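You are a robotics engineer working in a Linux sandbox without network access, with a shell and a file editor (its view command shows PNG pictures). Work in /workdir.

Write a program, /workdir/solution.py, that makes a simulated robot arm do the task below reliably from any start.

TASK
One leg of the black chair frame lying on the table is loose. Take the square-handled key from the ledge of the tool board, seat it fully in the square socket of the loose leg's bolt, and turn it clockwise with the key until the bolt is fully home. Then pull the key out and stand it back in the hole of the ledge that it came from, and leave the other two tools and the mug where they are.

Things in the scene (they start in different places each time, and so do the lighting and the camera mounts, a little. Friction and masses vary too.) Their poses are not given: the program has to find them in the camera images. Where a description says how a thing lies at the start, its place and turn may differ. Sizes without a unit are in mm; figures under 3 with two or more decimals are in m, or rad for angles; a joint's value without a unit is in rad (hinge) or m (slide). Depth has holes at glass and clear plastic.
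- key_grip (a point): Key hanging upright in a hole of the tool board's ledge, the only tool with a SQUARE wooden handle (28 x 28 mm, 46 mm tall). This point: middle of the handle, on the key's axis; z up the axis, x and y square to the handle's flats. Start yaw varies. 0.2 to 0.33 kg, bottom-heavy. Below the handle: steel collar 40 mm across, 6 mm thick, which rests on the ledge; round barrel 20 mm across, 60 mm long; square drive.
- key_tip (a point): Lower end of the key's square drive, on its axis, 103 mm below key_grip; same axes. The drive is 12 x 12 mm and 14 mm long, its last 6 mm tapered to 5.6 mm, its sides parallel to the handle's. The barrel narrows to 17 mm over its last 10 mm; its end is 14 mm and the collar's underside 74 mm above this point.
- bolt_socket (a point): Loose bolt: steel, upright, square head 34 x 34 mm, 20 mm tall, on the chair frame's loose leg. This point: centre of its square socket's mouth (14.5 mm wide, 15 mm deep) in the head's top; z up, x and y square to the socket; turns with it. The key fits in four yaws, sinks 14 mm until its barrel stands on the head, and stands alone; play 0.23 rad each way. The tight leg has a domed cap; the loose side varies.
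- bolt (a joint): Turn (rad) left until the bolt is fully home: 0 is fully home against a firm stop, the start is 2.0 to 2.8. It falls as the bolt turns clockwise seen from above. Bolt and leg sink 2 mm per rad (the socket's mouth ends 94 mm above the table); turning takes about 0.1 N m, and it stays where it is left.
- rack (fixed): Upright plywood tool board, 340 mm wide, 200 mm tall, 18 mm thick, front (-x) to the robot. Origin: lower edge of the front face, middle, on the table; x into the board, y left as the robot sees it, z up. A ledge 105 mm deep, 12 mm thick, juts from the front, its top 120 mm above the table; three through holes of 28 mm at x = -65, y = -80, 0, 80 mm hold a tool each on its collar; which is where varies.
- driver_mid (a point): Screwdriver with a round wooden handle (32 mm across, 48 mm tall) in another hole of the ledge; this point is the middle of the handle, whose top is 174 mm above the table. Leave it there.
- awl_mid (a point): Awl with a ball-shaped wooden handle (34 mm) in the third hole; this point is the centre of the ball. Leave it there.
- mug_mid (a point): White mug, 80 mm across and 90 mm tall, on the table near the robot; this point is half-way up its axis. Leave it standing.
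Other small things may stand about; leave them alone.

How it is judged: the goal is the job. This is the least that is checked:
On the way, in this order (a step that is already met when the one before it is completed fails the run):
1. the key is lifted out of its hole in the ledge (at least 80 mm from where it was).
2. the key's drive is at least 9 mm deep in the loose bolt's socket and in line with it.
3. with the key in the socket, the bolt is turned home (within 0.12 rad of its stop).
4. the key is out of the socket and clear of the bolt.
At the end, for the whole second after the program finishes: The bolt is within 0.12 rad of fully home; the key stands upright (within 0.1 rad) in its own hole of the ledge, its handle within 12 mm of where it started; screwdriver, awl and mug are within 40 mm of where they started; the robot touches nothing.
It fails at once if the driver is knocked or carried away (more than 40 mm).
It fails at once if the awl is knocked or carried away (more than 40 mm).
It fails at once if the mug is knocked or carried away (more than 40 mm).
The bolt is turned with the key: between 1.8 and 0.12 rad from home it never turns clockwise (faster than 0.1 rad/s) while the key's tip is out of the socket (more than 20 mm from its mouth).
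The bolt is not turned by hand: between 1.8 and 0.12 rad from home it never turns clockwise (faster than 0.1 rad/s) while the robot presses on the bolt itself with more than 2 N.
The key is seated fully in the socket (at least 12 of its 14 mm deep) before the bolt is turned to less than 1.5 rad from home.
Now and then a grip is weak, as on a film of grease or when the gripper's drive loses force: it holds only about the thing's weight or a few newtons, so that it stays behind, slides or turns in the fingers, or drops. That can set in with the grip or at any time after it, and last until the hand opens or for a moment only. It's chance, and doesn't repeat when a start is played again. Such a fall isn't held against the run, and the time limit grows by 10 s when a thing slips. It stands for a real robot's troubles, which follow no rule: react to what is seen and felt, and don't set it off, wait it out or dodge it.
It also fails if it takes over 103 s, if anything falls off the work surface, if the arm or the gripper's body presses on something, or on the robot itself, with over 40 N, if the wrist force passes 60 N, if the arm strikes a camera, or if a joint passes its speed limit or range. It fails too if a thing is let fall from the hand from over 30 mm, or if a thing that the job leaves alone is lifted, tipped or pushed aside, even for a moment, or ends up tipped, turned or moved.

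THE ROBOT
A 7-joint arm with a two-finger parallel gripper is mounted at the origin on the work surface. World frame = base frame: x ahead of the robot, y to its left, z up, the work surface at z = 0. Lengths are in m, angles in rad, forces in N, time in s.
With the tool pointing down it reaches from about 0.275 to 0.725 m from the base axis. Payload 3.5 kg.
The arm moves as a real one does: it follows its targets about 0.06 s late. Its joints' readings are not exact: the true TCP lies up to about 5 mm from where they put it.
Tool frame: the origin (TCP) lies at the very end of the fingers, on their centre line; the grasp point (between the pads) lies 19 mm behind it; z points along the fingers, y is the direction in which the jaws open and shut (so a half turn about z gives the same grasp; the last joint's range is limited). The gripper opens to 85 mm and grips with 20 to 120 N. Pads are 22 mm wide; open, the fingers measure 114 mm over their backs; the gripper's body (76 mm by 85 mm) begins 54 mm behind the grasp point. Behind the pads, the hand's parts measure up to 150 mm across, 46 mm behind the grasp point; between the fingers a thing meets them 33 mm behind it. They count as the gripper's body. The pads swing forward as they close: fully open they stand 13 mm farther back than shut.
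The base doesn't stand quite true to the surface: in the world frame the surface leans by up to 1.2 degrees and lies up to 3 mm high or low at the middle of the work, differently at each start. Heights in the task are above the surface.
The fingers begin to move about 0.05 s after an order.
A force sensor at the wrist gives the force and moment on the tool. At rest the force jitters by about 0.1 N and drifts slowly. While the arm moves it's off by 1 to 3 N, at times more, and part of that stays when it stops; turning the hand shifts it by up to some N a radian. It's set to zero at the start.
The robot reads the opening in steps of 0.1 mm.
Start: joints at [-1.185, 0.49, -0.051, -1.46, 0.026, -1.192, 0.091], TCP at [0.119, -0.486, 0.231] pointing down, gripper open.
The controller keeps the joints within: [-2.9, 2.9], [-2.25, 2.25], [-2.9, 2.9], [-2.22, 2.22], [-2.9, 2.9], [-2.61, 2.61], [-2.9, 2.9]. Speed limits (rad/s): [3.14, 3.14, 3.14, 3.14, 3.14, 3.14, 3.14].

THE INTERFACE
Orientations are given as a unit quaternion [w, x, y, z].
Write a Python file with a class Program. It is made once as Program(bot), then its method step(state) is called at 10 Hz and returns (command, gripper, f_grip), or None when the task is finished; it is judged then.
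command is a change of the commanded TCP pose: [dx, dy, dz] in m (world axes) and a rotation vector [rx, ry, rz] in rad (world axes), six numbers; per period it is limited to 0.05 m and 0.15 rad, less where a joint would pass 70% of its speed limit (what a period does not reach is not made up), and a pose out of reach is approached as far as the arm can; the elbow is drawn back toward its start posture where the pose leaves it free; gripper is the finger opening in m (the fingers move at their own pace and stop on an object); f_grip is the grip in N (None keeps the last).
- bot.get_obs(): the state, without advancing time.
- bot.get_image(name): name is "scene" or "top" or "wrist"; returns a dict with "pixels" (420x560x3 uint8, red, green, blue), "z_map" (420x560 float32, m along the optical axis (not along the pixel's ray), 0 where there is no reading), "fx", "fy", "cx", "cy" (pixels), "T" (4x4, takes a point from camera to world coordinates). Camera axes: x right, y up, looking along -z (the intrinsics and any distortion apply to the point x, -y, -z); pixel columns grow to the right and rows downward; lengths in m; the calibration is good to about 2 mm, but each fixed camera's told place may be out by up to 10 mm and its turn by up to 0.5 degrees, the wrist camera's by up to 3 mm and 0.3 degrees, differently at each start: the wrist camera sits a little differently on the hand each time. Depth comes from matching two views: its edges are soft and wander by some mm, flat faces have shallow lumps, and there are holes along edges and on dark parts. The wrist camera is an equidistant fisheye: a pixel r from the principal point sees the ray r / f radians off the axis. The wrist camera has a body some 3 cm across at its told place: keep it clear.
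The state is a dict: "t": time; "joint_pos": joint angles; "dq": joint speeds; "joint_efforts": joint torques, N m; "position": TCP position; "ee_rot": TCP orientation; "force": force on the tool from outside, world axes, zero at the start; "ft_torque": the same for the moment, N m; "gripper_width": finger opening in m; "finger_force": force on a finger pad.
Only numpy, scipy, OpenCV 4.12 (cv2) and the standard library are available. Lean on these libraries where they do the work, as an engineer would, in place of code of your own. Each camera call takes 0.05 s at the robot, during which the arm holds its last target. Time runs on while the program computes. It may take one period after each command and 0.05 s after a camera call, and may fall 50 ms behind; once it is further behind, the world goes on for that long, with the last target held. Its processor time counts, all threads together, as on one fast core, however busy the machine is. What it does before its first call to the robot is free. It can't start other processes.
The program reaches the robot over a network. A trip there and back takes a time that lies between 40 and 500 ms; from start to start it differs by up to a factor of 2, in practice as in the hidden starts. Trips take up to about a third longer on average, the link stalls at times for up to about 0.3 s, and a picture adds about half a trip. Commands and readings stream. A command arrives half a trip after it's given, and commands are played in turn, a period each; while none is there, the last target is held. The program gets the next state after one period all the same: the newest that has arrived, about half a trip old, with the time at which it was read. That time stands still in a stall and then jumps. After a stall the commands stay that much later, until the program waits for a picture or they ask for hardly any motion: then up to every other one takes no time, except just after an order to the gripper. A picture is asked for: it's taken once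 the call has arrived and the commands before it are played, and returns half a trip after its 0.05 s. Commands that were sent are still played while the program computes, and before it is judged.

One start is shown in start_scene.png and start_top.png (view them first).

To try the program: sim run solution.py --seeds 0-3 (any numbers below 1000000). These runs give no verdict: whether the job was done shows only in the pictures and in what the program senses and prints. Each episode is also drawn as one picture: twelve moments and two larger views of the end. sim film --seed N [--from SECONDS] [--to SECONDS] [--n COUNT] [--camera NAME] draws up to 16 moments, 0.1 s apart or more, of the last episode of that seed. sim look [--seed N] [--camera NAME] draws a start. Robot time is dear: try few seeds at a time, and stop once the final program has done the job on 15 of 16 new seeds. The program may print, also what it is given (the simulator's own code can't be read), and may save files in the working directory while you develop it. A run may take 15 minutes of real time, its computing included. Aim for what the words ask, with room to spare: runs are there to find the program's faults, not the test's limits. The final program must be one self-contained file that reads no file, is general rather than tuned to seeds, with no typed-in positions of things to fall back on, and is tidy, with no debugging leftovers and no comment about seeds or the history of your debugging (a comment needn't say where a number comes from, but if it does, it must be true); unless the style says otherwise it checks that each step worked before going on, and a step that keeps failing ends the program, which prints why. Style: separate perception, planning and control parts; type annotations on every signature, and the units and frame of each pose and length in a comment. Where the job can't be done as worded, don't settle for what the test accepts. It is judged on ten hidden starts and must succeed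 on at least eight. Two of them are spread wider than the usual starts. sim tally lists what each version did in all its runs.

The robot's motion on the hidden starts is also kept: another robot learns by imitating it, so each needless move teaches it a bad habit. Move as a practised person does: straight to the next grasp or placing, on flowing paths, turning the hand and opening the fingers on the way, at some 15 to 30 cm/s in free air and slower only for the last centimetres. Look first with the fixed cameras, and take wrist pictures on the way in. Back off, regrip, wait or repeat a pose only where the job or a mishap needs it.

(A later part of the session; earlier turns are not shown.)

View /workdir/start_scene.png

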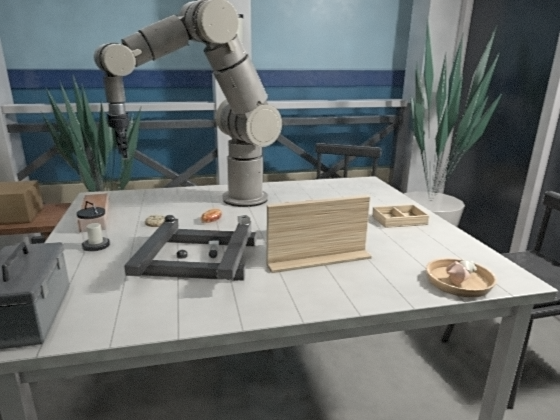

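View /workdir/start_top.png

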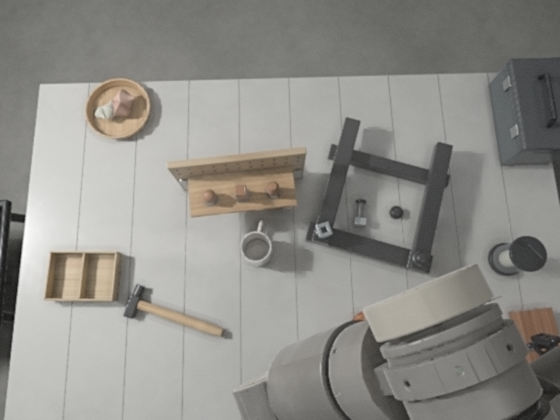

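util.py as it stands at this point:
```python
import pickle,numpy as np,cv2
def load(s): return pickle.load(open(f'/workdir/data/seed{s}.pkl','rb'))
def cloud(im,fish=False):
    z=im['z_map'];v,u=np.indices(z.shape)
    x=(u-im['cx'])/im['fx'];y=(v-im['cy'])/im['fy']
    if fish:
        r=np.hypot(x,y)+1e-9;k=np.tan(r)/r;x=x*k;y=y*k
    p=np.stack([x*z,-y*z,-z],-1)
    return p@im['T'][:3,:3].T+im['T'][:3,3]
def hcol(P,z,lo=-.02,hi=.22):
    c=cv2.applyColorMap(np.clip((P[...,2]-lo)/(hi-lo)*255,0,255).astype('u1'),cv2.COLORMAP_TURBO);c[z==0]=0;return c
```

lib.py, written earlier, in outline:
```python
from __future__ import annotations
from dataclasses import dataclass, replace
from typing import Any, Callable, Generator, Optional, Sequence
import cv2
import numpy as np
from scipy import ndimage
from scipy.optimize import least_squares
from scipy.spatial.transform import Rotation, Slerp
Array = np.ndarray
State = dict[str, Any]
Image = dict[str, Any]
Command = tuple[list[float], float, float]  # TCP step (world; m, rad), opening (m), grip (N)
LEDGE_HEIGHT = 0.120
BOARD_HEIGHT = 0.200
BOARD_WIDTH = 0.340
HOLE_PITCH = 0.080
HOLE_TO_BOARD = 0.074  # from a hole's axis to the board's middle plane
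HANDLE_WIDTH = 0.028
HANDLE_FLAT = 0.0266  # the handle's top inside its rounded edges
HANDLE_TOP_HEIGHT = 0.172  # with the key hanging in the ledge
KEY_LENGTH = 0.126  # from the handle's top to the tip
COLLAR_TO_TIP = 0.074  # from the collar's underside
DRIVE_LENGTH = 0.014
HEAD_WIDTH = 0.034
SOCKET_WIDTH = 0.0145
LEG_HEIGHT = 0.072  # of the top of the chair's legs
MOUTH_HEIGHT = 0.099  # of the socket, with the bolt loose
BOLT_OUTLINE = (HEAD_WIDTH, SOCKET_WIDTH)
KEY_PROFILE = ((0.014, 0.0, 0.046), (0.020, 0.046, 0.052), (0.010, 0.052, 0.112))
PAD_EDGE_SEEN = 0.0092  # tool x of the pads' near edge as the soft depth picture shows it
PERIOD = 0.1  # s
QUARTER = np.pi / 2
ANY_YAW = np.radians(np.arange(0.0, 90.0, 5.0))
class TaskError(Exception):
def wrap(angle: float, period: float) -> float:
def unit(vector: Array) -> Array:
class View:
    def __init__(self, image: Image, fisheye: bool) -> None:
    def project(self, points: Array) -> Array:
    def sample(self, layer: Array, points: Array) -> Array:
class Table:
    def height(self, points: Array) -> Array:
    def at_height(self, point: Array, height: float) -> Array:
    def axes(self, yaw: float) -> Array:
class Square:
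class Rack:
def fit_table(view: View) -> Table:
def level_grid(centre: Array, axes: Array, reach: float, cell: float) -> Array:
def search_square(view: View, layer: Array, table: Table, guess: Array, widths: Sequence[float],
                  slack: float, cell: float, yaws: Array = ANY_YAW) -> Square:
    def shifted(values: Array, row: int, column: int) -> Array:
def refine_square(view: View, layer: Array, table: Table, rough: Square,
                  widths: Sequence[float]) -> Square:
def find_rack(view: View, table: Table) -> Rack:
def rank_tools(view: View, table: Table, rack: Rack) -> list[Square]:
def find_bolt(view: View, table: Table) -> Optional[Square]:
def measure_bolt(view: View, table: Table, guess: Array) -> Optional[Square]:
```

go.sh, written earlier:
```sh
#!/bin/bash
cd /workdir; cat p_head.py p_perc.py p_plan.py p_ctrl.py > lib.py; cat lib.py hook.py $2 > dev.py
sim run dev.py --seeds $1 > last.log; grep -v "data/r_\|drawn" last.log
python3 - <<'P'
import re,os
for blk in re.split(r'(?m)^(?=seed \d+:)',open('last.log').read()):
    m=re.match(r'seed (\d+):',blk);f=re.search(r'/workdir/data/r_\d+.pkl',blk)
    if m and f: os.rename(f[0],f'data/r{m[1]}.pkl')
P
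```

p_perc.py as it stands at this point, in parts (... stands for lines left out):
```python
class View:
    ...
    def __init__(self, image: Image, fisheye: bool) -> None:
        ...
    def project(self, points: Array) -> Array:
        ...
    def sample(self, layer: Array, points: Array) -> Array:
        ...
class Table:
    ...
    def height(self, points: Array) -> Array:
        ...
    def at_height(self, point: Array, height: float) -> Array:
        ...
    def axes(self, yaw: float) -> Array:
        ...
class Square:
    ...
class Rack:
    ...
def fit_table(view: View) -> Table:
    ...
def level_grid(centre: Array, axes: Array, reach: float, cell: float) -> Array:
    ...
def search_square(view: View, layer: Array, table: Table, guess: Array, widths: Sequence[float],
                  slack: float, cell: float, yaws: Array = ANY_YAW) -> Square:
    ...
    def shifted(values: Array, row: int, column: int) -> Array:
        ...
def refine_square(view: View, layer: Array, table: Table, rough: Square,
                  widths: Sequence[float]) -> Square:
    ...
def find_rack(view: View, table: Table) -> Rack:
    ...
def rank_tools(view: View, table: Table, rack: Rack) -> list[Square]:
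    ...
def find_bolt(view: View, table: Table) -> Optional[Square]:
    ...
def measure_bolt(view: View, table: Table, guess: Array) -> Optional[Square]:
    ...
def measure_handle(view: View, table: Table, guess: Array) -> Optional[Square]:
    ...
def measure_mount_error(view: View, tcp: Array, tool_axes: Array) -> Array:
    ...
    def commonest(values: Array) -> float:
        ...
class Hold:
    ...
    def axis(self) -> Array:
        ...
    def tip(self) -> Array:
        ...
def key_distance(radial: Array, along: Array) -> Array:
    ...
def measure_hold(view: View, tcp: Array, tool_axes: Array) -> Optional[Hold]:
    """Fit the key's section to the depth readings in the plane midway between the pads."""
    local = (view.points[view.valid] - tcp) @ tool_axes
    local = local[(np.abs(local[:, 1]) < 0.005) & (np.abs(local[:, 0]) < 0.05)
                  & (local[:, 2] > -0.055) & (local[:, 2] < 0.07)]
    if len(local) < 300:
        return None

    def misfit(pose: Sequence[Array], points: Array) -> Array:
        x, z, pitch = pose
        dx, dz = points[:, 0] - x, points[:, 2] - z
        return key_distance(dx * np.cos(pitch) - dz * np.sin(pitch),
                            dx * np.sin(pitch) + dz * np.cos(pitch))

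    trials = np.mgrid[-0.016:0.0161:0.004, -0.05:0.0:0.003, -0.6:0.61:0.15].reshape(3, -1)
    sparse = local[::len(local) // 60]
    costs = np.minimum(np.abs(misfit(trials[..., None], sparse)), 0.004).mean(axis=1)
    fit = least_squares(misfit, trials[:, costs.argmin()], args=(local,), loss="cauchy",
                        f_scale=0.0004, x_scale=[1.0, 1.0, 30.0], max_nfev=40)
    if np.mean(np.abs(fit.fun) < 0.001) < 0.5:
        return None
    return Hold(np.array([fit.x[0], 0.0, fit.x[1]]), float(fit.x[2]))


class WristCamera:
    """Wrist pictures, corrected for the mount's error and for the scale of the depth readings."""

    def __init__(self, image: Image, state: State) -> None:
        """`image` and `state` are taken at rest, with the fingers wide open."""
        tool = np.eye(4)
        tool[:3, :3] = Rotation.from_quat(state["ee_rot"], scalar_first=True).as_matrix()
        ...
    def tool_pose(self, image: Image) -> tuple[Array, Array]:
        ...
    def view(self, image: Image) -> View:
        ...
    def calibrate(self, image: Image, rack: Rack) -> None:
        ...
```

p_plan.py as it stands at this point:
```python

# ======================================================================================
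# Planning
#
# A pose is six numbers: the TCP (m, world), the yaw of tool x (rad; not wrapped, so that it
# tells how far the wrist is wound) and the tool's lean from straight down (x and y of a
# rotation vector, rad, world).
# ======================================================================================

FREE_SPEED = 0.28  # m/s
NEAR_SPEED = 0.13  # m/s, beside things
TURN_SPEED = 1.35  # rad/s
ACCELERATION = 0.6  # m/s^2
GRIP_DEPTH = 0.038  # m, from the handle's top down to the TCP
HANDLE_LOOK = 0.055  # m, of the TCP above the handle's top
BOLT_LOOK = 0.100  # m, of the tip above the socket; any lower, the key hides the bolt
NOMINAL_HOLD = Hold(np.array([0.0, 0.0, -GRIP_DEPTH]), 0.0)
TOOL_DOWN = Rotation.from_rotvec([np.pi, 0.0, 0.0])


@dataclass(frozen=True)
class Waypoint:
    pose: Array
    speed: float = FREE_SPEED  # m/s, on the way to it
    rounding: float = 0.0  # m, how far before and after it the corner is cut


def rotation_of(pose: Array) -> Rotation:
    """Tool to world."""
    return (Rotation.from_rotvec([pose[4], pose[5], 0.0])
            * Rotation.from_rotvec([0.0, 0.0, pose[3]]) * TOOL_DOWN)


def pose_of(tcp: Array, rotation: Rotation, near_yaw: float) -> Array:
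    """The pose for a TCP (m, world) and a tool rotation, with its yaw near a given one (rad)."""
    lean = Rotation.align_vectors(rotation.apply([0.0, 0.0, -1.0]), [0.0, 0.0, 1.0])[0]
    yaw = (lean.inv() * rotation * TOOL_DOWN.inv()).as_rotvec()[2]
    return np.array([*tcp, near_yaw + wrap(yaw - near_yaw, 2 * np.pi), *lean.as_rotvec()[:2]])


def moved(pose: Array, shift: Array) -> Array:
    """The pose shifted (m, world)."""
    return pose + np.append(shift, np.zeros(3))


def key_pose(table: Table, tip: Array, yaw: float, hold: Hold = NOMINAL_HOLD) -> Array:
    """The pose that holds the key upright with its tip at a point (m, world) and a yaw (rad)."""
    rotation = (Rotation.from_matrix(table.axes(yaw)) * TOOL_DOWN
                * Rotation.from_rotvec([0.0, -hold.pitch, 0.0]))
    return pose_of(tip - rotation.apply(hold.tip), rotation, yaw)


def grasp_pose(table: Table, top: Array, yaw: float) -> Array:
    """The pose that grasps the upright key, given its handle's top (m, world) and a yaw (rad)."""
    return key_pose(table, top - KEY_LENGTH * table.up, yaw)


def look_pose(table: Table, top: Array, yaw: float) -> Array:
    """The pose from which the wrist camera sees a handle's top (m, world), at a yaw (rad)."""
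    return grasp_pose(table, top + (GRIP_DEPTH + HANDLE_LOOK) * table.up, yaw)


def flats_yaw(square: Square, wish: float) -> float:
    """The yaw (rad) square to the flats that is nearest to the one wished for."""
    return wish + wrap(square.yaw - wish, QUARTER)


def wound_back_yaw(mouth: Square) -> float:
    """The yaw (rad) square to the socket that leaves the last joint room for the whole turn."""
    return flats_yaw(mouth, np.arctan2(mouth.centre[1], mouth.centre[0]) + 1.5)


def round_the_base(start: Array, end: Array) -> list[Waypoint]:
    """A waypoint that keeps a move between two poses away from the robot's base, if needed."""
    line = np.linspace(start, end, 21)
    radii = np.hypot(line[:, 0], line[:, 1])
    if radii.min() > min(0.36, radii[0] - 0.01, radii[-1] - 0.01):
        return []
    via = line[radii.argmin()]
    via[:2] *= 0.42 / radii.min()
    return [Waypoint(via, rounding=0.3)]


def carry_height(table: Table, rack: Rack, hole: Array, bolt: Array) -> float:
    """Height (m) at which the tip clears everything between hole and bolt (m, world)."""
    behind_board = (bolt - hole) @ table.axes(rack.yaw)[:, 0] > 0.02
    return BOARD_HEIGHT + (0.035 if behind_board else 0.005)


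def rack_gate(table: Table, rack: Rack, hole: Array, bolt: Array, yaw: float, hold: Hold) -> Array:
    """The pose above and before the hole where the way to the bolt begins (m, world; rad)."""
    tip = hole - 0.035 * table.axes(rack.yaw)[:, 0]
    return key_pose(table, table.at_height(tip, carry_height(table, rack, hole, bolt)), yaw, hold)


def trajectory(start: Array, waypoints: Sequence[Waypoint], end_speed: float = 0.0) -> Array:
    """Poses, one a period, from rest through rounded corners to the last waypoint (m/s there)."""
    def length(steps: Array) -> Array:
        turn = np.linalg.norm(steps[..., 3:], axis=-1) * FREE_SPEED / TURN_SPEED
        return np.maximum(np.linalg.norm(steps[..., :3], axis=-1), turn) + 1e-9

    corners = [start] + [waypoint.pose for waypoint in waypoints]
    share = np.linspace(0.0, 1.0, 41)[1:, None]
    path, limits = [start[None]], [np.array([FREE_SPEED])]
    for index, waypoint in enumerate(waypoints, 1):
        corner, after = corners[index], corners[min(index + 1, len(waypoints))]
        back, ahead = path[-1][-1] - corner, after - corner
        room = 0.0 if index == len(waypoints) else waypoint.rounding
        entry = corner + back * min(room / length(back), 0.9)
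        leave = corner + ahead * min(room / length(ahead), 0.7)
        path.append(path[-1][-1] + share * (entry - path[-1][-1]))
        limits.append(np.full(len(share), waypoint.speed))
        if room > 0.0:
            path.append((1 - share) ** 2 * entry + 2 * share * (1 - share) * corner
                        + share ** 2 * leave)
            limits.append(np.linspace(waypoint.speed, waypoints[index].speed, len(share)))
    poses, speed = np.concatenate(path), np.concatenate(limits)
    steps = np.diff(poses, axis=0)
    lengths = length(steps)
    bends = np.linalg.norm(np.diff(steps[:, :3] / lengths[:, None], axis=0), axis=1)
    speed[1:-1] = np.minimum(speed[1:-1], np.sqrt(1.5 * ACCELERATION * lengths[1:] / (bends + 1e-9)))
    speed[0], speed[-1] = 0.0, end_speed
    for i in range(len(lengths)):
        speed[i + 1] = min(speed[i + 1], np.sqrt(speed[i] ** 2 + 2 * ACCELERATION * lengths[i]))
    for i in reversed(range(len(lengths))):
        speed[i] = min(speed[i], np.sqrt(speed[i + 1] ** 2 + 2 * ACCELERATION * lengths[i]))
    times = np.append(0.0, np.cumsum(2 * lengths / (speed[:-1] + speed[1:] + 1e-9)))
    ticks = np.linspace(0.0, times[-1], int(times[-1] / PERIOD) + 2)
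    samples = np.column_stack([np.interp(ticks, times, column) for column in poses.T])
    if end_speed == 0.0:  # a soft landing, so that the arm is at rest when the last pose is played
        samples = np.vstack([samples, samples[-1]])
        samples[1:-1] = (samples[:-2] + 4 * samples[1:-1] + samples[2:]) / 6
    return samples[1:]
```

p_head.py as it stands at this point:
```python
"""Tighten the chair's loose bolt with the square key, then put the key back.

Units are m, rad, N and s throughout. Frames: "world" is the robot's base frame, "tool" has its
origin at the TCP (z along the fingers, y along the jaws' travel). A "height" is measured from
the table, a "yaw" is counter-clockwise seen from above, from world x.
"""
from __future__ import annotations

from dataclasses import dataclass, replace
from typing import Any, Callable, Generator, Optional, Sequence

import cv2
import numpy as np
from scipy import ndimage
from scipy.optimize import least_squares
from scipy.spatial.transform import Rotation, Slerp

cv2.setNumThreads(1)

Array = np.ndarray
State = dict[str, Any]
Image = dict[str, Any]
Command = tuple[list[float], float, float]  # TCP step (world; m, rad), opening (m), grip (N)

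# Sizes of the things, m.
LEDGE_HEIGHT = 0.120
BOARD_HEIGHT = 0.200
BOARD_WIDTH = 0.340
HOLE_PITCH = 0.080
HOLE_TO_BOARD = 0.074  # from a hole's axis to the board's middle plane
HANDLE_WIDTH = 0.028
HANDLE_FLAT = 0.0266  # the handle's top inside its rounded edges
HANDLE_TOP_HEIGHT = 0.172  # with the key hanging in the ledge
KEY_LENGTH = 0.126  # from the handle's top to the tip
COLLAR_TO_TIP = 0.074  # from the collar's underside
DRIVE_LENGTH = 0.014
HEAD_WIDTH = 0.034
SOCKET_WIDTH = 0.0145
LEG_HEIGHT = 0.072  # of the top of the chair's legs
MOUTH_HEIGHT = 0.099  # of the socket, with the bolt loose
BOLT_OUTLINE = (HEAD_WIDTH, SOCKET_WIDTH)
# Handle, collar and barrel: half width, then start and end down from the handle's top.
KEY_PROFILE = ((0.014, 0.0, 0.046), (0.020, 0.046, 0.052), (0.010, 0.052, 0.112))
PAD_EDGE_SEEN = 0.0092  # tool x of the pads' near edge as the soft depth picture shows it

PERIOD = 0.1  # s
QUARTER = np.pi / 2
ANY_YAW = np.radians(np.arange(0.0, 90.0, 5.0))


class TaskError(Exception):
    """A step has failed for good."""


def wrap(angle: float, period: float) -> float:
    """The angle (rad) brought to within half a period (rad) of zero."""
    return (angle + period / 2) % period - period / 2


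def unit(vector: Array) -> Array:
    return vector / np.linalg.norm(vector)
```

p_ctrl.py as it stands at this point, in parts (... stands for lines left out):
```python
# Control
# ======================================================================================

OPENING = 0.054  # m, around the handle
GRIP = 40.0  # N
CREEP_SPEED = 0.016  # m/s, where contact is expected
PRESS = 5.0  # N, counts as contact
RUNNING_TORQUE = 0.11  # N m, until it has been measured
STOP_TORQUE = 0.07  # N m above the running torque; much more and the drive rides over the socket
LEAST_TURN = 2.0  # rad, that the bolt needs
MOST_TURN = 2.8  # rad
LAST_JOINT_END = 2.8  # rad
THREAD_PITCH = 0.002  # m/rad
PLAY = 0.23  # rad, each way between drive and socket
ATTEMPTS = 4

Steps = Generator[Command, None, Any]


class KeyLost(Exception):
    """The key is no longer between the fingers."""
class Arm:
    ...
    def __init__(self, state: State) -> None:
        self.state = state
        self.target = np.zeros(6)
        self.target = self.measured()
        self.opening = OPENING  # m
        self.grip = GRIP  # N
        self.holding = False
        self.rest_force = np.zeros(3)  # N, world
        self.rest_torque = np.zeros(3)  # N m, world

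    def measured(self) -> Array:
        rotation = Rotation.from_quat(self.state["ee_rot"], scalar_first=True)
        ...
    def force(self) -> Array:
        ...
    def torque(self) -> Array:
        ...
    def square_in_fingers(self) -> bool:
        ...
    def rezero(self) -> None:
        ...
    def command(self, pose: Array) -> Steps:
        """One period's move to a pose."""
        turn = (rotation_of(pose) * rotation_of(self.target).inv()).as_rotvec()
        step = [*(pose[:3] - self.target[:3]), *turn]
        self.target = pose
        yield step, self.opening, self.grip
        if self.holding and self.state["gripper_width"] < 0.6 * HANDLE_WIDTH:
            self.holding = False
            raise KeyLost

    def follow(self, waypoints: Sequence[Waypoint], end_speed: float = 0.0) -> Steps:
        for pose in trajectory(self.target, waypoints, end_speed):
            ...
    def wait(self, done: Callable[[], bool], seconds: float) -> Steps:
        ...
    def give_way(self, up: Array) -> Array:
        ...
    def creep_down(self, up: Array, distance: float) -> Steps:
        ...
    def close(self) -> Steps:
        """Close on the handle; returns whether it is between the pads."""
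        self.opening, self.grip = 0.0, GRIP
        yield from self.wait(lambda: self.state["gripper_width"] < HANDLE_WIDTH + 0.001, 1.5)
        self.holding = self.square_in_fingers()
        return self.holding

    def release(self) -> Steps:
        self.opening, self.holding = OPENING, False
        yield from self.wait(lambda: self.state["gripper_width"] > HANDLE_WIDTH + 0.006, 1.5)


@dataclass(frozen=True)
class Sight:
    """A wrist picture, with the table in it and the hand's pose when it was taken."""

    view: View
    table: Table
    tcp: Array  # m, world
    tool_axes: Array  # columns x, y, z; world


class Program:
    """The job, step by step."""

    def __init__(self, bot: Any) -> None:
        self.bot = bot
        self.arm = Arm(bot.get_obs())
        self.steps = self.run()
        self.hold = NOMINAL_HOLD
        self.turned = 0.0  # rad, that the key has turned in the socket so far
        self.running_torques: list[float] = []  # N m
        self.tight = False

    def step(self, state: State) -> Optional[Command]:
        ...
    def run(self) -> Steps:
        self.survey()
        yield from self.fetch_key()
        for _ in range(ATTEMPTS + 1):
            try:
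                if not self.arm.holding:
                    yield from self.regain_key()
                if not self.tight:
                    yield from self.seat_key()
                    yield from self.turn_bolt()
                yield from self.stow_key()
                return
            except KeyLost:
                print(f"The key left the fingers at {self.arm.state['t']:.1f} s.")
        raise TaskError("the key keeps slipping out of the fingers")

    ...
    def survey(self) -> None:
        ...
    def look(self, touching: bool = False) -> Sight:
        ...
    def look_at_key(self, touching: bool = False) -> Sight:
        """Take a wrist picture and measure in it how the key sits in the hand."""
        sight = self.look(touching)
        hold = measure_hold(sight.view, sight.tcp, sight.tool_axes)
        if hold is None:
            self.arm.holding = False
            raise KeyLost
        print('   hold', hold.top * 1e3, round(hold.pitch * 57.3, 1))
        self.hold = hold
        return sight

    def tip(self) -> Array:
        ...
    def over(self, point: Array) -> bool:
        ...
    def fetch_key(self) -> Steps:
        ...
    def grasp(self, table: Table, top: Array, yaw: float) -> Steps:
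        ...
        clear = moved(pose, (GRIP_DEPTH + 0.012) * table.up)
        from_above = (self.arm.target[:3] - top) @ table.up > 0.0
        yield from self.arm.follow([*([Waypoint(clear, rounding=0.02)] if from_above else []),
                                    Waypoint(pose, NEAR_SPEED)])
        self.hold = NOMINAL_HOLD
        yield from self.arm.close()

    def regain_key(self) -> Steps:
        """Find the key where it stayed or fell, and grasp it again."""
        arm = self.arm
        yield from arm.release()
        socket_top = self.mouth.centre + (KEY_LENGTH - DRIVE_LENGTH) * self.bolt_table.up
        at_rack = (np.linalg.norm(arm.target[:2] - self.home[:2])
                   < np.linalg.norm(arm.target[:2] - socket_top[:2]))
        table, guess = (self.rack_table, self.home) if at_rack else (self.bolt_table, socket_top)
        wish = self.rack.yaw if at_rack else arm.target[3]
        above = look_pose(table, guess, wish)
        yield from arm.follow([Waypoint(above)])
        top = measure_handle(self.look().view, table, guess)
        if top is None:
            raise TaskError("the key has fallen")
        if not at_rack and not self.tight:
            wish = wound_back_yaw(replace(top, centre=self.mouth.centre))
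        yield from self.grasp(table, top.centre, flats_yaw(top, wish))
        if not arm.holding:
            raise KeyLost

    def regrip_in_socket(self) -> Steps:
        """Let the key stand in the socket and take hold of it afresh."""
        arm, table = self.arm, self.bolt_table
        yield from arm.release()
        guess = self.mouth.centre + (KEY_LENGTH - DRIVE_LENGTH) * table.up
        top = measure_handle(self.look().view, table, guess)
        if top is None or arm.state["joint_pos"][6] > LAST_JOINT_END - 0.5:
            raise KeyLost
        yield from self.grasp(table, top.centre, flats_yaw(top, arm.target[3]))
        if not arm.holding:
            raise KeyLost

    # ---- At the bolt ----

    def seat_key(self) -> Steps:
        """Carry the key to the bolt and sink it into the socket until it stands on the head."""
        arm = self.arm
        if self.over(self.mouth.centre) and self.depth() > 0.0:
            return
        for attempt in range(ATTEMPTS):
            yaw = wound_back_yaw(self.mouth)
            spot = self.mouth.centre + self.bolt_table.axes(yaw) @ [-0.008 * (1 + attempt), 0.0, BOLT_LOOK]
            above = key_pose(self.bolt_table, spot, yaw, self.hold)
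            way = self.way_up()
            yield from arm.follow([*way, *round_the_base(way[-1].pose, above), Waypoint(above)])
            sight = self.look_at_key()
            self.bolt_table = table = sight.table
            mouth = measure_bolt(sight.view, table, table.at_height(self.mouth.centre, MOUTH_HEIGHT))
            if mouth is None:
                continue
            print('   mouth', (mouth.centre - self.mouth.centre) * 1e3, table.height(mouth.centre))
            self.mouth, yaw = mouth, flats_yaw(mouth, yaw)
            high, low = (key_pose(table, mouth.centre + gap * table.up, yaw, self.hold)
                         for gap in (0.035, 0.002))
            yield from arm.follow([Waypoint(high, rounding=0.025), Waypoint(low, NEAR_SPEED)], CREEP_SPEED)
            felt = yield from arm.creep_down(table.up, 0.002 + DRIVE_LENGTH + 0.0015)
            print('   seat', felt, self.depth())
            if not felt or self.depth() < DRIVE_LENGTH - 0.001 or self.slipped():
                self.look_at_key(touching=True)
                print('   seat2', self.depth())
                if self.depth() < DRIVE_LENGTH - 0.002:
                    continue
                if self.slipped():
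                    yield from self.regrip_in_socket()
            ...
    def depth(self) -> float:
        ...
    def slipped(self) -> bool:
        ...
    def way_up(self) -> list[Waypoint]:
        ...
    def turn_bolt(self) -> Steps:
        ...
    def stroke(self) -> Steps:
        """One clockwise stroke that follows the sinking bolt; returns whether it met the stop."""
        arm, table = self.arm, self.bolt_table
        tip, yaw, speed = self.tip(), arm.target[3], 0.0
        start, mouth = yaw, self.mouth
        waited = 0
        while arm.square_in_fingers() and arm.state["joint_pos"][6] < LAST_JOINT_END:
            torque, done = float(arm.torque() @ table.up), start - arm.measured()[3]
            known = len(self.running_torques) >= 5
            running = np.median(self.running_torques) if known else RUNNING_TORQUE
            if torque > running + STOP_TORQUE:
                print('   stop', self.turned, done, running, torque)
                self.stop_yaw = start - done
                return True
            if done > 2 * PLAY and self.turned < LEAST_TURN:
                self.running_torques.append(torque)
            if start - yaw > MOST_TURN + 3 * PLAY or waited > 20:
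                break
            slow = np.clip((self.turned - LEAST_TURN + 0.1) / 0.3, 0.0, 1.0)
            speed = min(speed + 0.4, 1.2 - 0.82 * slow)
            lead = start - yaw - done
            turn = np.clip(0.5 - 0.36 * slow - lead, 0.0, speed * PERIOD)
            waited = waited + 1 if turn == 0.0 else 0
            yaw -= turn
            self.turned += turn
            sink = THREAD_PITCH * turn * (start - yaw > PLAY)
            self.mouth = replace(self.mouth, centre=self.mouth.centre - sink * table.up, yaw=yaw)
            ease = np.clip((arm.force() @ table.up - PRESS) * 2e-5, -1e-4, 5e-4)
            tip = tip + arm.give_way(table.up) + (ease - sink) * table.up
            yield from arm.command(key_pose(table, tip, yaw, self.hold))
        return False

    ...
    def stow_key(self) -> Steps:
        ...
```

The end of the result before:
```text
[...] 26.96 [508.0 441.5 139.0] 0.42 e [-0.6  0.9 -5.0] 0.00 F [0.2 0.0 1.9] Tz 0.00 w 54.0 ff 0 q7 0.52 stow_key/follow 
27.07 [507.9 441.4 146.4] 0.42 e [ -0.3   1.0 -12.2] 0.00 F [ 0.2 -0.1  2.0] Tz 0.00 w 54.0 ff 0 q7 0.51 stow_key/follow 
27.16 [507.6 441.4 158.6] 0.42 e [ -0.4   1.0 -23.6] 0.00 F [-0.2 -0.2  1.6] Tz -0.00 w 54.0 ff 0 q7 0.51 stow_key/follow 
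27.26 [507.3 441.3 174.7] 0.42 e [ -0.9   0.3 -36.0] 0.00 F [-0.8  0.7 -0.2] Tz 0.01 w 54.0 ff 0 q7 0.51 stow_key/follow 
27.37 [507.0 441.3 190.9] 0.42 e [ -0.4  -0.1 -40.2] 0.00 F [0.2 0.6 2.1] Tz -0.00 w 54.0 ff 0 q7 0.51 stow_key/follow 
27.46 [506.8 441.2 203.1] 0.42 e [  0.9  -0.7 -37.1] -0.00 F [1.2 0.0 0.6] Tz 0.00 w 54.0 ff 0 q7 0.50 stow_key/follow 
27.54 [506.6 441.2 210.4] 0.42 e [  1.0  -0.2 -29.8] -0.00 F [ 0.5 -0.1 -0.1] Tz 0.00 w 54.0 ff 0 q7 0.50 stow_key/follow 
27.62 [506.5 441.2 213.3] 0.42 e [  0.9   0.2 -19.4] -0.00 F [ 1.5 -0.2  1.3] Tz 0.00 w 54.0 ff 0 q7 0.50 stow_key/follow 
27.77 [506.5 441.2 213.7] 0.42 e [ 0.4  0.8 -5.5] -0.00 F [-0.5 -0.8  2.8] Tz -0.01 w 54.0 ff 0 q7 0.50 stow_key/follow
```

```bash
cd /workdir; python3 - <<'E'
import pickle,glob,numpy as np
for f in sorted(glob.glob('data/r?.pkl')):
    S=pickle.load(open(f,'rb'))['st'];w=np.array([s[0]['gripper_width'] for s in S]);ff=np.array([s[0]['finger_force'] for s in S]);k=np.flatnonzero(w<.0285)[2:-1]
    print(f,w[k].min(),w[k].max(),ff[k].min().round(1),ff[k].max().round(1))
E
cat > inj1.py <<'E'
_Q=Program
class Program(_Q):
    def run(s):
        s.survey();yield from s.fetch_key();a=s.arm
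        for w in (.0,.024,.026,.027,.0274,.0277,.028,.0277,.027):
            a.opening=w;a.grip=20
            yield from a.wait(lambda:False,.5);print(w,a.state['gripper_width'],a.state['finger_force'])
        a.opening=0;a.grip=40
        g=s.seat_key();n=0
        try:
            for c in g:
                n+=1
                if np.linalg.norm(a.target[:2]-s.home[:2])>.5*np.linalg.norm(s.mouth.centre[:2]-s.home[:2]): break
                yield c
        except KeyLost: pass
        a.holding=False;a.opening=.04
        for i in range(3): yield from a.command(moved(a.target,(s.mouth.centre-s.home)*[1,1,0]*.04))
        yield from a.wait(lambda:False,1.5)
        s.look();s.bot.get_image('top');s.bot.get_image('scene')
        yield from a.wait(lambda:False,1.5)
        s.look()
E
./go.sh 8-10 inj1.py; python3 - <<'E'
from util import *
rows=[]
for s in (8,9,10):
    L=pickle.load(open(f'data/r{s}.pkl','rb'));rows.append(np.hstack([L['im'][k][1]['pixels'][...,::-1] for k in (3,6,4,5)]))
cv2.imwrite('a.png',np.vstack(rows))
E
```

View /workdir/a.png

```text
data/r0.pkl 0.027371 0.027371 59.0 63.1
data/r1.pkl 0.02727 0.027371 59.0 68.4
data/r2.pkl 0.027977000000000002 0.02828 36.6 42.7
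data/r3.pkl 0.027573 0.027573 39.5 42.6
data/r4.pkl 0.027573 0.027775 38.7 42.2
data/r5.pkl 0.027573 0.027573 39.5 42.4
data/r6.pkl 0.027573 0.027573 39.5 42.4
data/r7.pkl 0.027573 0.027573 39.7 42.5
seed 8: ran (18.53 s, 0.38 s of it while the program computed)
  peaks (forces smoothed over 0.04 s; joint_speed as a share of its limit): {'wrist_N': 8.06, 'joint_speed': 0.21}
  printed:
    0.0 0.027573 40.68404138088226
    0.024 0.027573 40.7513165473938
    0.026 0.027573 40.80279350280762
    0.027 0.027573 40.848206877708435
    0.0274 0.027573 40.89341104030609
    0.0277 0.027775 21.237773895263672
    0.028 0.027977000000000002 0.5171659262850881
    0.0277 0.027876 9.637958407402039
    0.027 0.027775 19.971020221710205
       CHECK start 2.14 end 0.564
seed 9: ran (17.71 s, 0.3 s of it while the program computed)
  peaks (forces smoothed over 0.04 s; joint_speed as a share of its limit): {'wrist_N': 10.86, 'joint_speed': 0.18}
  printed:
    0.0 0.027573 40.343701243400574
    0.024 0.027573 40.390355587005615
    0.026 0.027573 40.45041382312775
    0.027 0.027573 40.51788926124573
    0.0274 0.027573 40.578449964523315
    0.0277 0.027775 26.757704615592957
    0.028 0.028078000000000002 12.337866425514221
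    0.0277 0.027977000000000002 14.395677745342255
    0.027 0.027977000000000002 19.528453946113586
       CHECK start 2.66 end -0.483
seed 10: ran (18.4 s, 0.25 s of it while the program computed)
  peaks (forces smoothed over 0.04 s; joint_speed as a share of its limit): {'wrist_N': 7.38, 'joint_speed': 0.27}
  printed:
    0.0 0.027573 40.53237318992615
    0.024 0.027573 40.54813742637634
    0.026 0.027573 40.59226870536804
    0.027 0.027573 40.63058853149414
    0.0274 0.027573 40.65936326980591
    0.0277 0.027775 21.51406466960907
    0.028 0.027977000000000002 2.68553763628006
    0.0277 0.027876 9.775875359773636
    0.027 0.027775 19.869187474250793
       CHECK start 2.60 end -0.533
3 run
```

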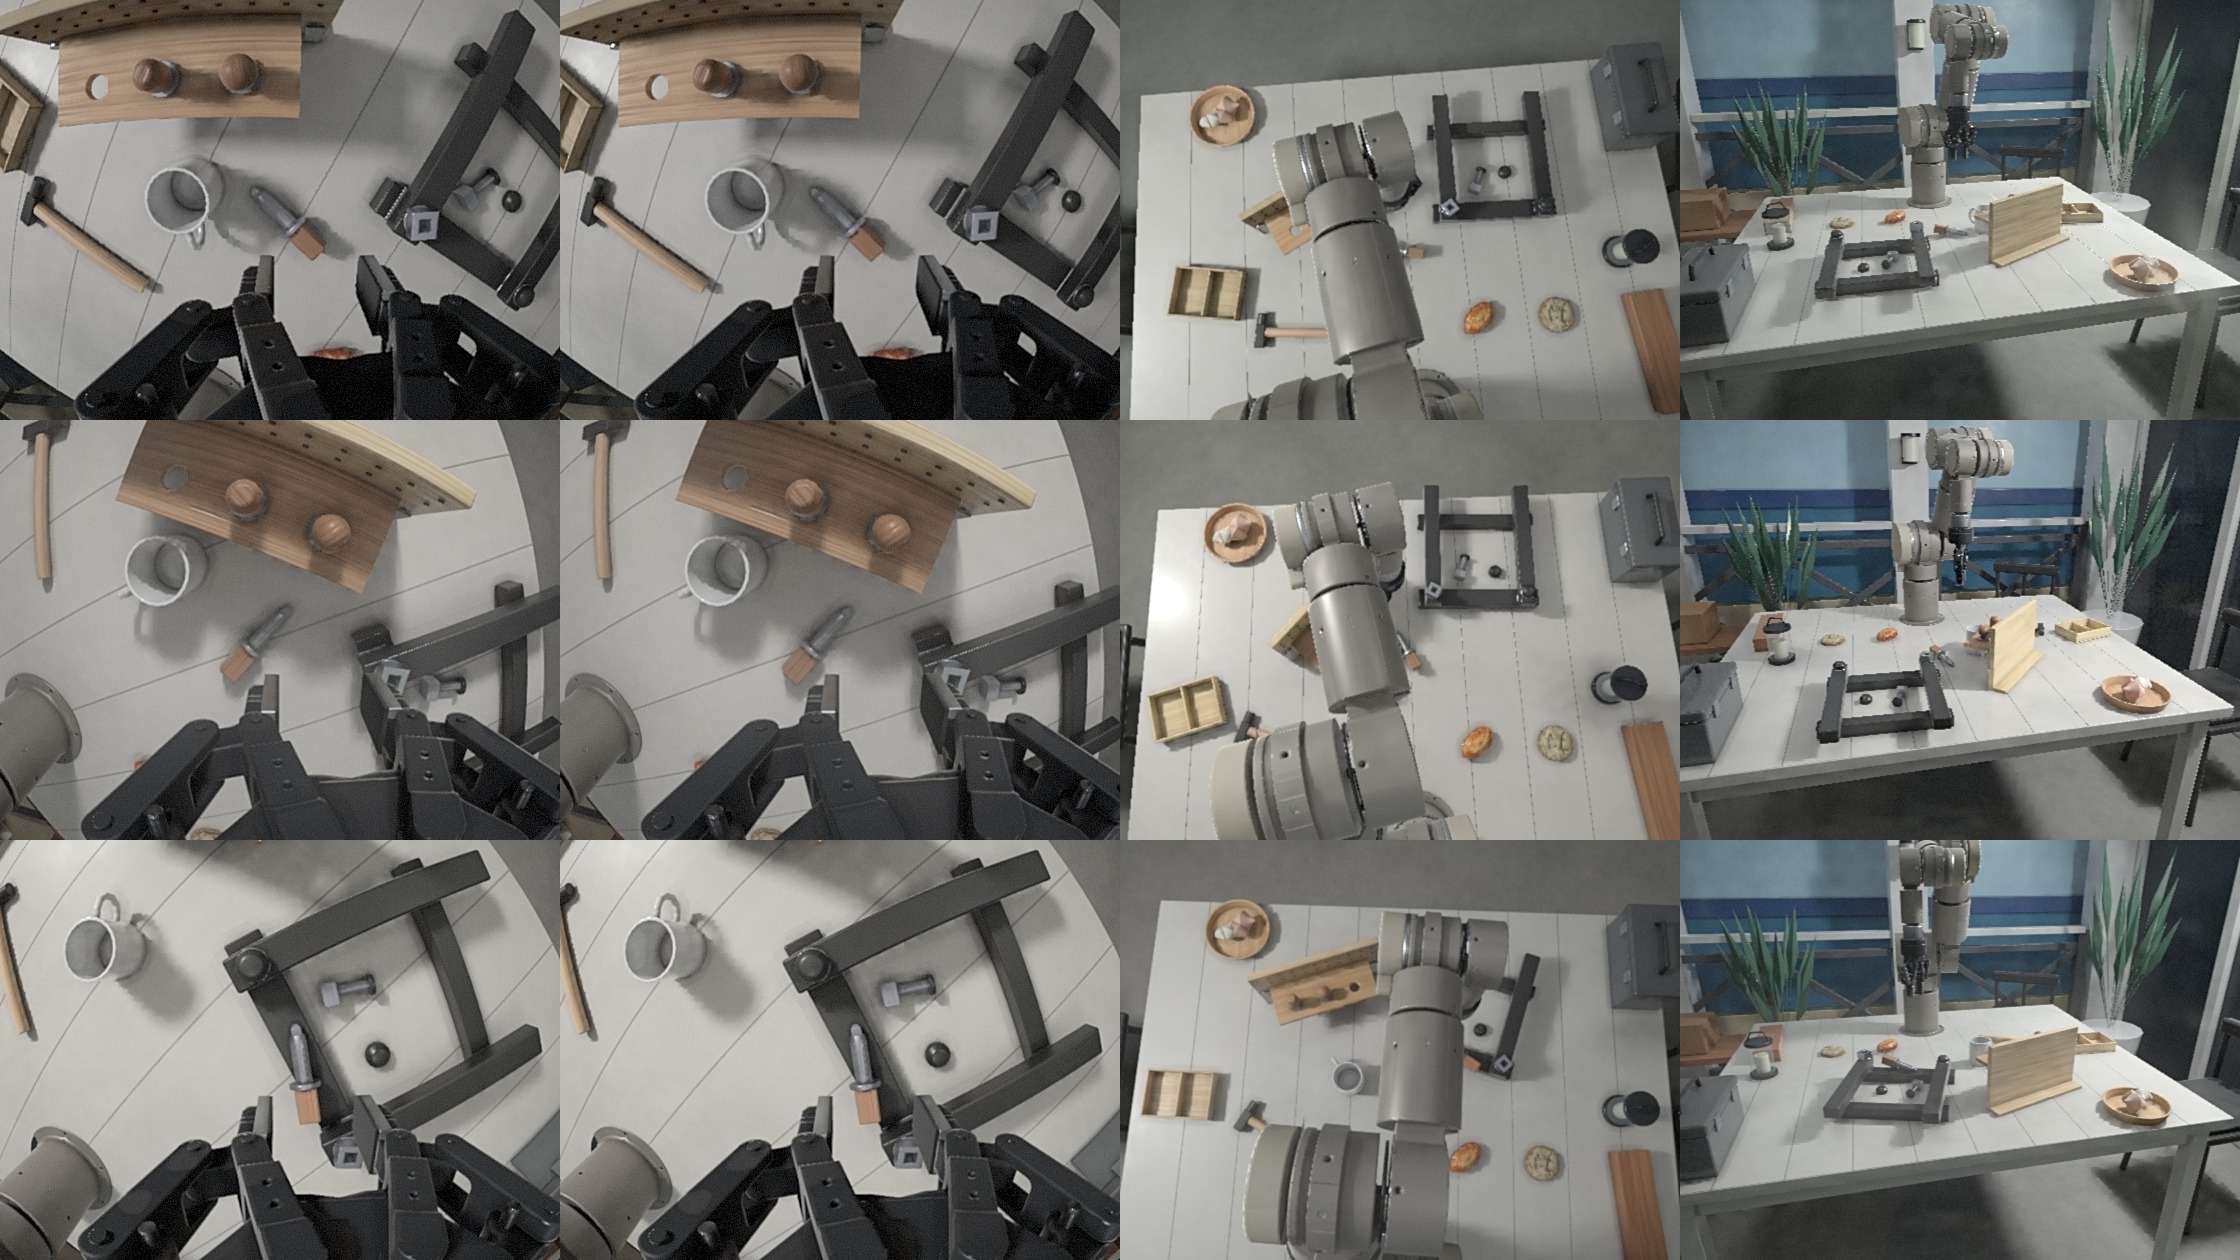

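```bash
cd /workdir; python3 - <<'E'
s=open('p_perc.py').read()
a=s.index('class WristCamera')
s=s[:a]+'''@dataclass(frozen=True)
class LyingKey:
    top: Array  # m, world: middle of the handle's end
    axis: Array  # unit vector from handle to tip, world

    def distance(self, points: Array) -> Array:
        """Signed distance (m) of points (m, world) from the key, its handle taken as round."""
        along = (points - self.top) @ self.axis
        radial = np.linalg.norm(points - self.top - along[:, None] * self.axis, axis=1)
        return key_distance(radial, along)


def find_lying_key(view: View, table: Table) -> Optional[LyingKey]:
    """A fallen key in a wrist picture: a wooden handle with a slim steel barrel in line."""
    red, green, blue = np.moveaxis(view.colour, 2, 0)
    wood = (red > 1.15 * green) & (red > 1.3 * blue)
    height = table.height(view.points)
    ranges = np.linalg.norm(view.points - view.origin, axis=2) * view.valid
    ranges = cv2.medianBlur(ranges.astype(np.float32), 3)
    seeds = view.points[view.valid & wood & (height > 0.02) & (height < 0.165)
                        & (np.abs(height - LEDGE_HEIGHT) > 0.004)]
    if len(seeds) == 0:
        return None
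    seeds = seeds[np.unique(np.round(seeds / 0.007), axis=0, return_index=True)[1]]
    rays = (seeds - view.origin) / np.linalg.norm(seeds - view.origin, axis=1, keepdims=True)
    middles = seeds + 0.015 * rays
    heading, slope = np.radians(np.mgrid[0:360:6, -52:29:10].reshape(2, -1))
    ahead = np.column_stack([np.cos(heading) * np.cos(slope), np.sin(heading) * np.cos(slope),
                             np.sin(slope)])
    aside = np.column_stack([-np.sin(heading), np.cos(heading), np.zeros_like(heading)])
    seed, turn = np.indices((len(seeds), len(ahead))).reshape(2, -1)
    cost = np.zeros(len(seed))
    for along, across, radius, wooden in KEY_PROBES:
        probes = middles[seed] + along * ahead[turn] + across * aside[turn]
        column, row = np.clip(np.round(view.project(probes)), 0, np.array(wood.shape[::-1]) - 1).astype(int).T
        nearer = np.linalg.norm(probes - view.origin, axis=1) - ranges[row, column]
        if radius > 0.0:
            cost += np.minimum(np.abs(nearer - radius) / 0.008, 1.0) + (wood[row, column] != wooden)
        else:
            cost += np.clip(nearer / 0.008, 0.0, 1.0)
        keep = cost < 3.0
        seed, turn, cost = seed[keep], turn[keep], cost[keep]
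    if len(cost) == 0:
        return None
    print('   lying cost', cost.min(), len(seeds))
    axis = ahead[turn[cost.argmin()]]
    rough = LyingKey(middles[seed[cost.argmin()]] - 0.023 * axis, axis)
    points = view.points[view.valid & (height > 0.005)]
    points = points[np.abs(rough.distance(points)) < 0.006]
    fit = least_squares(lambda x: LyingKey(x[:3], unit(x[3:])).distance(points),
                        [*rough.top, *rough.axis], loss="cauchy", f_scale=0.0015,
                        x_scale=[1, 1, 1, 20, 20, 20], max_nfev=20)
    return LyingKey(fit.x[:3], unit(fit.x[3:]))


'''+s[a:]
s=s.replace("trials = np.mgrid[-0.016:0.0161:0.004, -0.05:0.0:0.003, -0.6:0.61:0.15]","trials = np.mgrid[-0.024:0.0241:0.004, -0.05:0.0:0.004, -0.9:0.91:0.15]")
open('p_perc.py','w').write(s)
h=open('p_head.py').read()
h=h.replace("PAD_EDGE_SEEN =",'''# Spots that tell a lying key: along its axis from the handle's middle, sideways, the key's radius
# there (0 for a spot beside it) and whether it is wood.
KEY_PROBES = ((-0.014, 0.0, 0.015, True), (0.014, 0.0, 0.015, True), (0.042, 0.0, 0.010, False),
              (0.076, 0.0, 0.010, False), (0.059, 0.0, 0.010, False), (0.026, 0.0, 0.018, False),
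              (0.050, 0.019, 0.0, False), (0.050, -0.019, 0.0, False), (0.072, 0.019, 0.0, False),
              (0.072, -0.019, 0.0, False), (-0.034, 0.0, 0.0, False))
PAD_EDGE_SEEN =''')
open('p_head.py','w').write(h)

p=open('p_plan.py').read()
a=p.index('def trajectory')
p=p[:a]+'''def fallen_grasp(table: Table, key: LyingKey, surroundings: Array) -> Optional[Array]:
    """A pose that grasps the fallen key's handle from above, clear of the points (m, world)."""
    points = surroundings[(key.distance(surroundings) > 0.007) & (table.height(surroundings) > 0.004)]
    pivot = key.top + 0.019 * key.axis
    bearing = np.arctan2(pivot[1], pivot[0])
    heading = np.arctan2(key.axis[1], key.axis[0])
    yaws = [bearing + wrap(heading + flip - bearing, 2 * np.pi) for flip in (0.0, np.pi)]
    for lean in ([0.0, 0.0], [0.0, 0.3], [0.0, -0.3], [0.25, 0.0], [-0.25, 0.0]):
        for yaw in (yaw for yaw in yaws if abs(yaw - bearing) < 2.5):
            rotation = (Rotation.from_matrix(table.axes(yaw)) * TOOL_DOWN
                        * Rotation.from_rotvec([*lean, 0.0]))
            tcp = pivot + rotation.apply([0.0, 0.0, 0.015])
            tcp = table.at_height(tcp, max(table.height(tcp), 0.006 + 0.04 * np.hypot(*lean)))
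            x, y, z = rotation.inv().apply(points - tcp).T
            struck = sum(np.sum((x > x0) & (x < x1) & (np.abs(y) < half) & (z < front))
                         for x0, x1, half, front in HAND_OUTLINE)
            print('   grasp option', lean, round(yaw, 2), struck)
            if struck < 15:
                return pose_of(tcp, rotation, yaw)
    return None


'''+p[a:]
p=p.replace("TOOL_DOWN =",'''# Fingers, links, body and camera with the jaws part open and a margin (m, tool frame):
# least and most x, half width in y, foremost z.
HAND_OUTLINE = ((-0.015, 0.015, 0.043, 0.0), (-0.024, 0.024, 0.072, -0.042),
                (-0.045, 0.045, 0.072, -0.068), (0.0, 0.095, 0.045, -0.118))
TOOL_DOWN =''')
open('p_plan.py','w').write(p)

c=open('p_ctrl.py').read()
a=c.index('    def regain_key');b=c.index('    def regrip_in_socket')
c=c[:a]+'''    def regain_key(self) -> Steps:
        """Find the key where it stayed or fell, and grasp it again."""
        arm = self.arm
        lost = arm.measured()
        yield from arm.release()
        socket_top = self.mouth.centre + (KEY_LENGTH - DRIVE_LENGTH) * self.bolt_table.up
        wound_back = np.arctan2(socket_top[1], socket_top[0]) + 1.5
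        stands = ((self.rack_table, self.home, self.rack.yaw),
                  (self.bolt_table, socket_top, arm.target[3] if self.tight else wound_back))
        for table, guess, wish in stands:
            if np.linalg.norm(lost[:2] - guess[:2]) < 0.06:
                above = look_pose(table, guess, wish)
                rise = moved(arm.target, max((above - arm.target)[:3] @ table.up, 0.0) * table.up)
                yield from arm.follow([Waypoint(rise, rounding=0.01), Waypoint(above)])
                top = measure_handle(self.look().view, table, guess)
                if top is not None:
                    yield from self.grasp(table, top.centre, flats_yaw(top, wish))
                    return
        for pose in search_poses(self.rack_table, lost):
            yield from arm.follow([Waypoint(pose)])
            sight = self.look()
            key = find_lying_key(sight.view, sight.table)
            if key is not None:
                yield from self.pick_up(sight, key)
                return
        raise TaskError("the key has fallen and is not to be seen")

    def pick_up(self, sight: Sight, key: LyingKey) -> Steps:
        """Grasp the fallen key from above and let its heavy end swing down as it is lifted."""
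        arm, table = self.arm, sight.table
        surroundings = sight.surroundings()
        pose = fallen_grasp(table, key, surroundings)
        if pose is not None:
            above = moved(pose, (SEARCH_HEIGHT - 0.05 - table.height(pose[:3])) * table.up)
            yield from arm.follow([Waypoint(above)])
            sight = self.look()
            key = find_lying_key(sight.view, table) or key
            pose = fallen_grasp(table, key, np.vstack([surroundings, sight.surroundings()]))
        if pose is None:
            raise TaskError("the key has fallen where the hand cannot reach it")
        print('   key', key)
        near = moved(pose, rotation_of(pose).apply([0.0, 0.0, -0.11]))
        yield from arm.follow([Waypoint(near, rounding=0.04), Waypoint(pose, NEAR_SPEED)])
        if not (yield from arm.close()):
            yield from arm.release()
            yield from arm.follow([Waypoint(near, NEAR_SPEED)])
            return
        upright = key_pose(table, key.top + 0.019 * key.axis, pose[3])
        for light in (3.5, 2.5, 2.0):
            yield from arm.loosen(light)
            yield from arm.follow([Waypoint(upright, 0.07)])
            yield from arm.close()
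            self.hold = Hold(NOMINAL_HOLD.top, QUARTER)
            self.look_at_key()
            if abs(self.hold.pitch) < 0.4:
                return
        raise TaskError("the fallen key does not swing upright")

'''+c[b:]
c=c.replace('''                if not self.arm.holding:
                    yield from self.regain_key()
''','''                if not self.arm.holding:
                    yield from self.regain_key()
                if not self.arm.holding:
                    continue
''')
c=c.replace('''        if hold is None:
            self.arm.holding = False
            raise KeyLost
        print('   hold', hold.top * 1e3, round(hold.pitch * 57.3, 1))
        self.hold = hold
''','''        print('   hold', hold and (hold.top * 1e3, round(hold.pitch * 57.3, 1)))
        self.hold = hold or self.hold
''')
c=c.replace('''    tool_axes: Array  # columns x, y, z; world

''','''    tool_axes: Array  # columns x, y, z; world

    def surroundings(self) -> Array:
        """The points seen (m, world) other than on the hand."""
        points = self.view.points[::2, ::2][self.view.valid[::2, ::2]]
        return points[(points - self.tcp) @ self.tool_axes[:, 2] > 0.025]

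''')
c=c.replace('''    def release(self)''','''    def loosen(self, force: float) -> Steps:
        """Open by hundredths of a millimetre until the pads press with about a force (N)."""
        self.opening = self.state["gripper_width"]
        for _ in range(20):
            yield from self.wait(lambda: False, 0.4)
            excess = self.state["finger_force"] - force
            print('   loosen', self.opening * 1e3, self.state["finger_force"])
            if abs(excess) < 0.7:
                return
            self.opening += excess / PAD_STIFFNESS

    def release(self)''')
c=c.replace("ATTEMPTS = 4","PAD_STIFFNESS = 1.2e5  # N/m, on the stiff side\nATTEMPTS = 4")
c=c.replace('''            self.holding = False
            raise KeyLost

    def follow''','''            self.holding = False
            for share in (0.7, 0.4, 0.15):  # brake
                yield from self.command(self.target + share * change)
            raise KeyLost

    def follow''').replace("        self.target = pose\n        yield step","        change, self.target = pose - self.target, pose\n        yield step")
c=c.replace("RUNNING_TORQUE = 0.11","RUNNING_TORQUE = 0.14").replace("if torque > running + STOP_TORQUE:","if torque > running + STOP_TORQUE and self.turned > LEAST_TURN:").replace("0.5 - 0.36 * slow","0.5 - 0.38 * slow").replace("(start - yaw > PLAY)","(start - yaw > 2 * PLAY)").replace("PRESS) * 2e-5, -1e-4, 5e-4)","PRESS) * 2.5e-5, -1e-4, 5e-4)")
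c=c.replace("        self.tight = False\n","        self.tight = False\n        self.stop_yaw: Optional[float] = None  # rad, of the hand as it presses on the stop\n")
open('p_ctrl.py','w').write(c)
p=open('p_plan.py').read()
p=p.replace("def fallen_grasp",'''def search_poses(table: Table, lost: Array) -> list[Array]:
    """Poses from which to look for a key that fell from a pose: from there, then from around."""
    bearing = np.arctan2(lost[1], lost[0])
    radius = np.hypot(lost[0], lost[1])
    spots = [(bearing, radius), (bearing, radius - 0.14), (bearing + 0.35, radius - 0.08),
             (bearing - 0.35, radius - 0.08)]
    poses = []
    for angle, reach in spots:
        spot = np.clip(reach, 0.33, 0.64) * np.array([np.cos(angle), np.sin(angle), 0.0])
        poses.append(grasp_pose(table, table.at_height(spot, SEARCH_HEIGHT + GRIP_DEPTH), angle))
    poses[0][3] = lost[3]
    return poses


def fallen_grasp''').replace("NOMINAL_HOLD =","SEARCH_HEIGHT = 0.290  # m, of the TCP when looking for a fallen key\nNOMINAL_HOLD =")
open('p_plan.py','w').write(p)
E
cat p_head.py p_perc.py p_plan.py p_ctrl.py > lib.py; cat > t5.py <<'E'
from util import *
from lib import *
import time
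np.set_printoptions(precision=3,suppress=True)
for s,k in ((8,3),(9,3),(10,3),(8,2),(9,2),(2,3),(3,3),(4,4),(5,3),(6,3),(7,3),(7,1),(6,1),(3,5)):
    L=pickle.load(open(f'data/r{s}.pkl','rb'));C=WristCamera(L['im'][1][1],L['im'][1][2]);im=L['im'][k][1];v=C.view(im);t=fit_table(v)
    t0=time.process_time();key=find_lying_key(v,t);print(s,k,key,time.process_time()-t0)
    if key: print(fallen_grasp(t,key,Sight(v,t,*C.tool_pose(im)).surroundings()))
E
OMP_NUM_THREADS=1 python3 t5.py
```

```text
   lying cost 0.4504746132682755 1033
8 3 LyingKey(top=array([ 0.395, -0.044,  0.032]), axis=array([ 0.249,  0.942, -0.226])) 0.507635491
   grasp option [0.0, 0.0] 1.31 26
   grasp option [0.0, 0.0] -1.83 30
   grasp option [0.0, 0.3] 1.31 21
   grasp option [0.0, 0.3] -1.83 20
   grasp option [0.0, -0.3] 1.31 16
   grasp option [0.0, -0.3] -1.83 17
   grasp option [0.25, 0.0] 1.31 49
   grasp option [0.25, 0.0] -1.83 10
[ 0.404 -0.027  0.017 -1.829 -0.071 -0.236]
   lying cost 0.22490734203419144 764
9 3 LyingKey(top=array([ 0.421, -0.02 ,  0.034]), axis=array([ 0.89 ,  0.396, -0.226])) 0.41133222199999997
   grasp option [0.0, 0.0] 0.42 31
   grasp option [0.0, 0.3] 0.42 14
[ 0.442 -0.011  0.021  0.418  0.114 -0.263]
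   lying cost 0.4027577261248398 139
10 3 LyingKey(top=array([ 0.446, -0.198,  0.065]), axis=array([ 0.564,  0.8  , -0.207])) 0.1287658089999999
   grasp option [0.0, 0.0] 0.96 31
   grasp option [0.0, 0.0] -2.19 21
   grasp option [0.0, 0.3] 0.96 33
   grasp option [0.0, 0.3] -2.19 31
   grasp option [0.0, -0.3] 0.96 37
   grasp option [0.0, -0.3] -2.19 31
   grasp option [0.25, 0.0] 0.96 29
   grasp option [0.25, 0.0] -2.19 19
   grasp option [-0.25, 0.0] 0.96 23
   grasp option [-0.25, 0.0] -2.19 19
None
   lying cost 2.493708531918013 1038
8 2 LyingKey(top=array([0.391, 0.54 , 0.013]), axis=array([-0.975,  0.188,  0.119])) 0.4809234710000001
   grasp option [0.0, 0.0] 2.95 14
[ 0.373  0.543  0.005  2.951 -0.007  0.005]
   lying cost 2.5025128706801194 734
9 2 LyingKey(top=array([0.195, 0.225, 0.014]), axis=array([0.39 , 0.92 , 0.042])) 0.3006134490000001
   grasp option [0.0, 0.0] 1.17 0
[ 0.203  0.243  0.01   1.17  -0.008  0.011]
2 3 None 0.16098474299999976
3 3 None 0.15345170699999988
   lying cost 2.459528999881027 725
4 4 LyingKey(top=array([0.254, 0.229, 0.015]), axis=array([0.178, 0.983, 0.037])) 0.25401507799999967
   grasp option [0.0, 0.0] 1.39 3
[ 0.257  0.247  0.01   1.392 -0.008  0.012]
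5 3 None 0.0446193909999999
   lying cost 2.6839688728626996 314
6 3 LyingKey(top=array([0.363, 0.467, 0.015]), axis=array([0.724, 0.264, 0.637])) 0.10991352600000015
   grasp option [0.0, 0.0] 0.35 12
[ 0.377  0.472  0.012  0.35  -0.001  0.017]
7 3 None 0.0636960240000004
7 1 None 0.368183868
6 1 None 0.47466573200000006
   lying cost 2.55994606181579 924
3 5 LyingKey(top=array([0.451, 0.556, 0.024]), axis=array([-0.949, -0.308,  0.061])) 0.31189011499999975
   grasp option [0.0, 0.0] 0.31 29
   grasp option [0.0, 0.3] 0.31 13
[ 0.437  0.552  0.02   0.314  0.098 -0.306]
```

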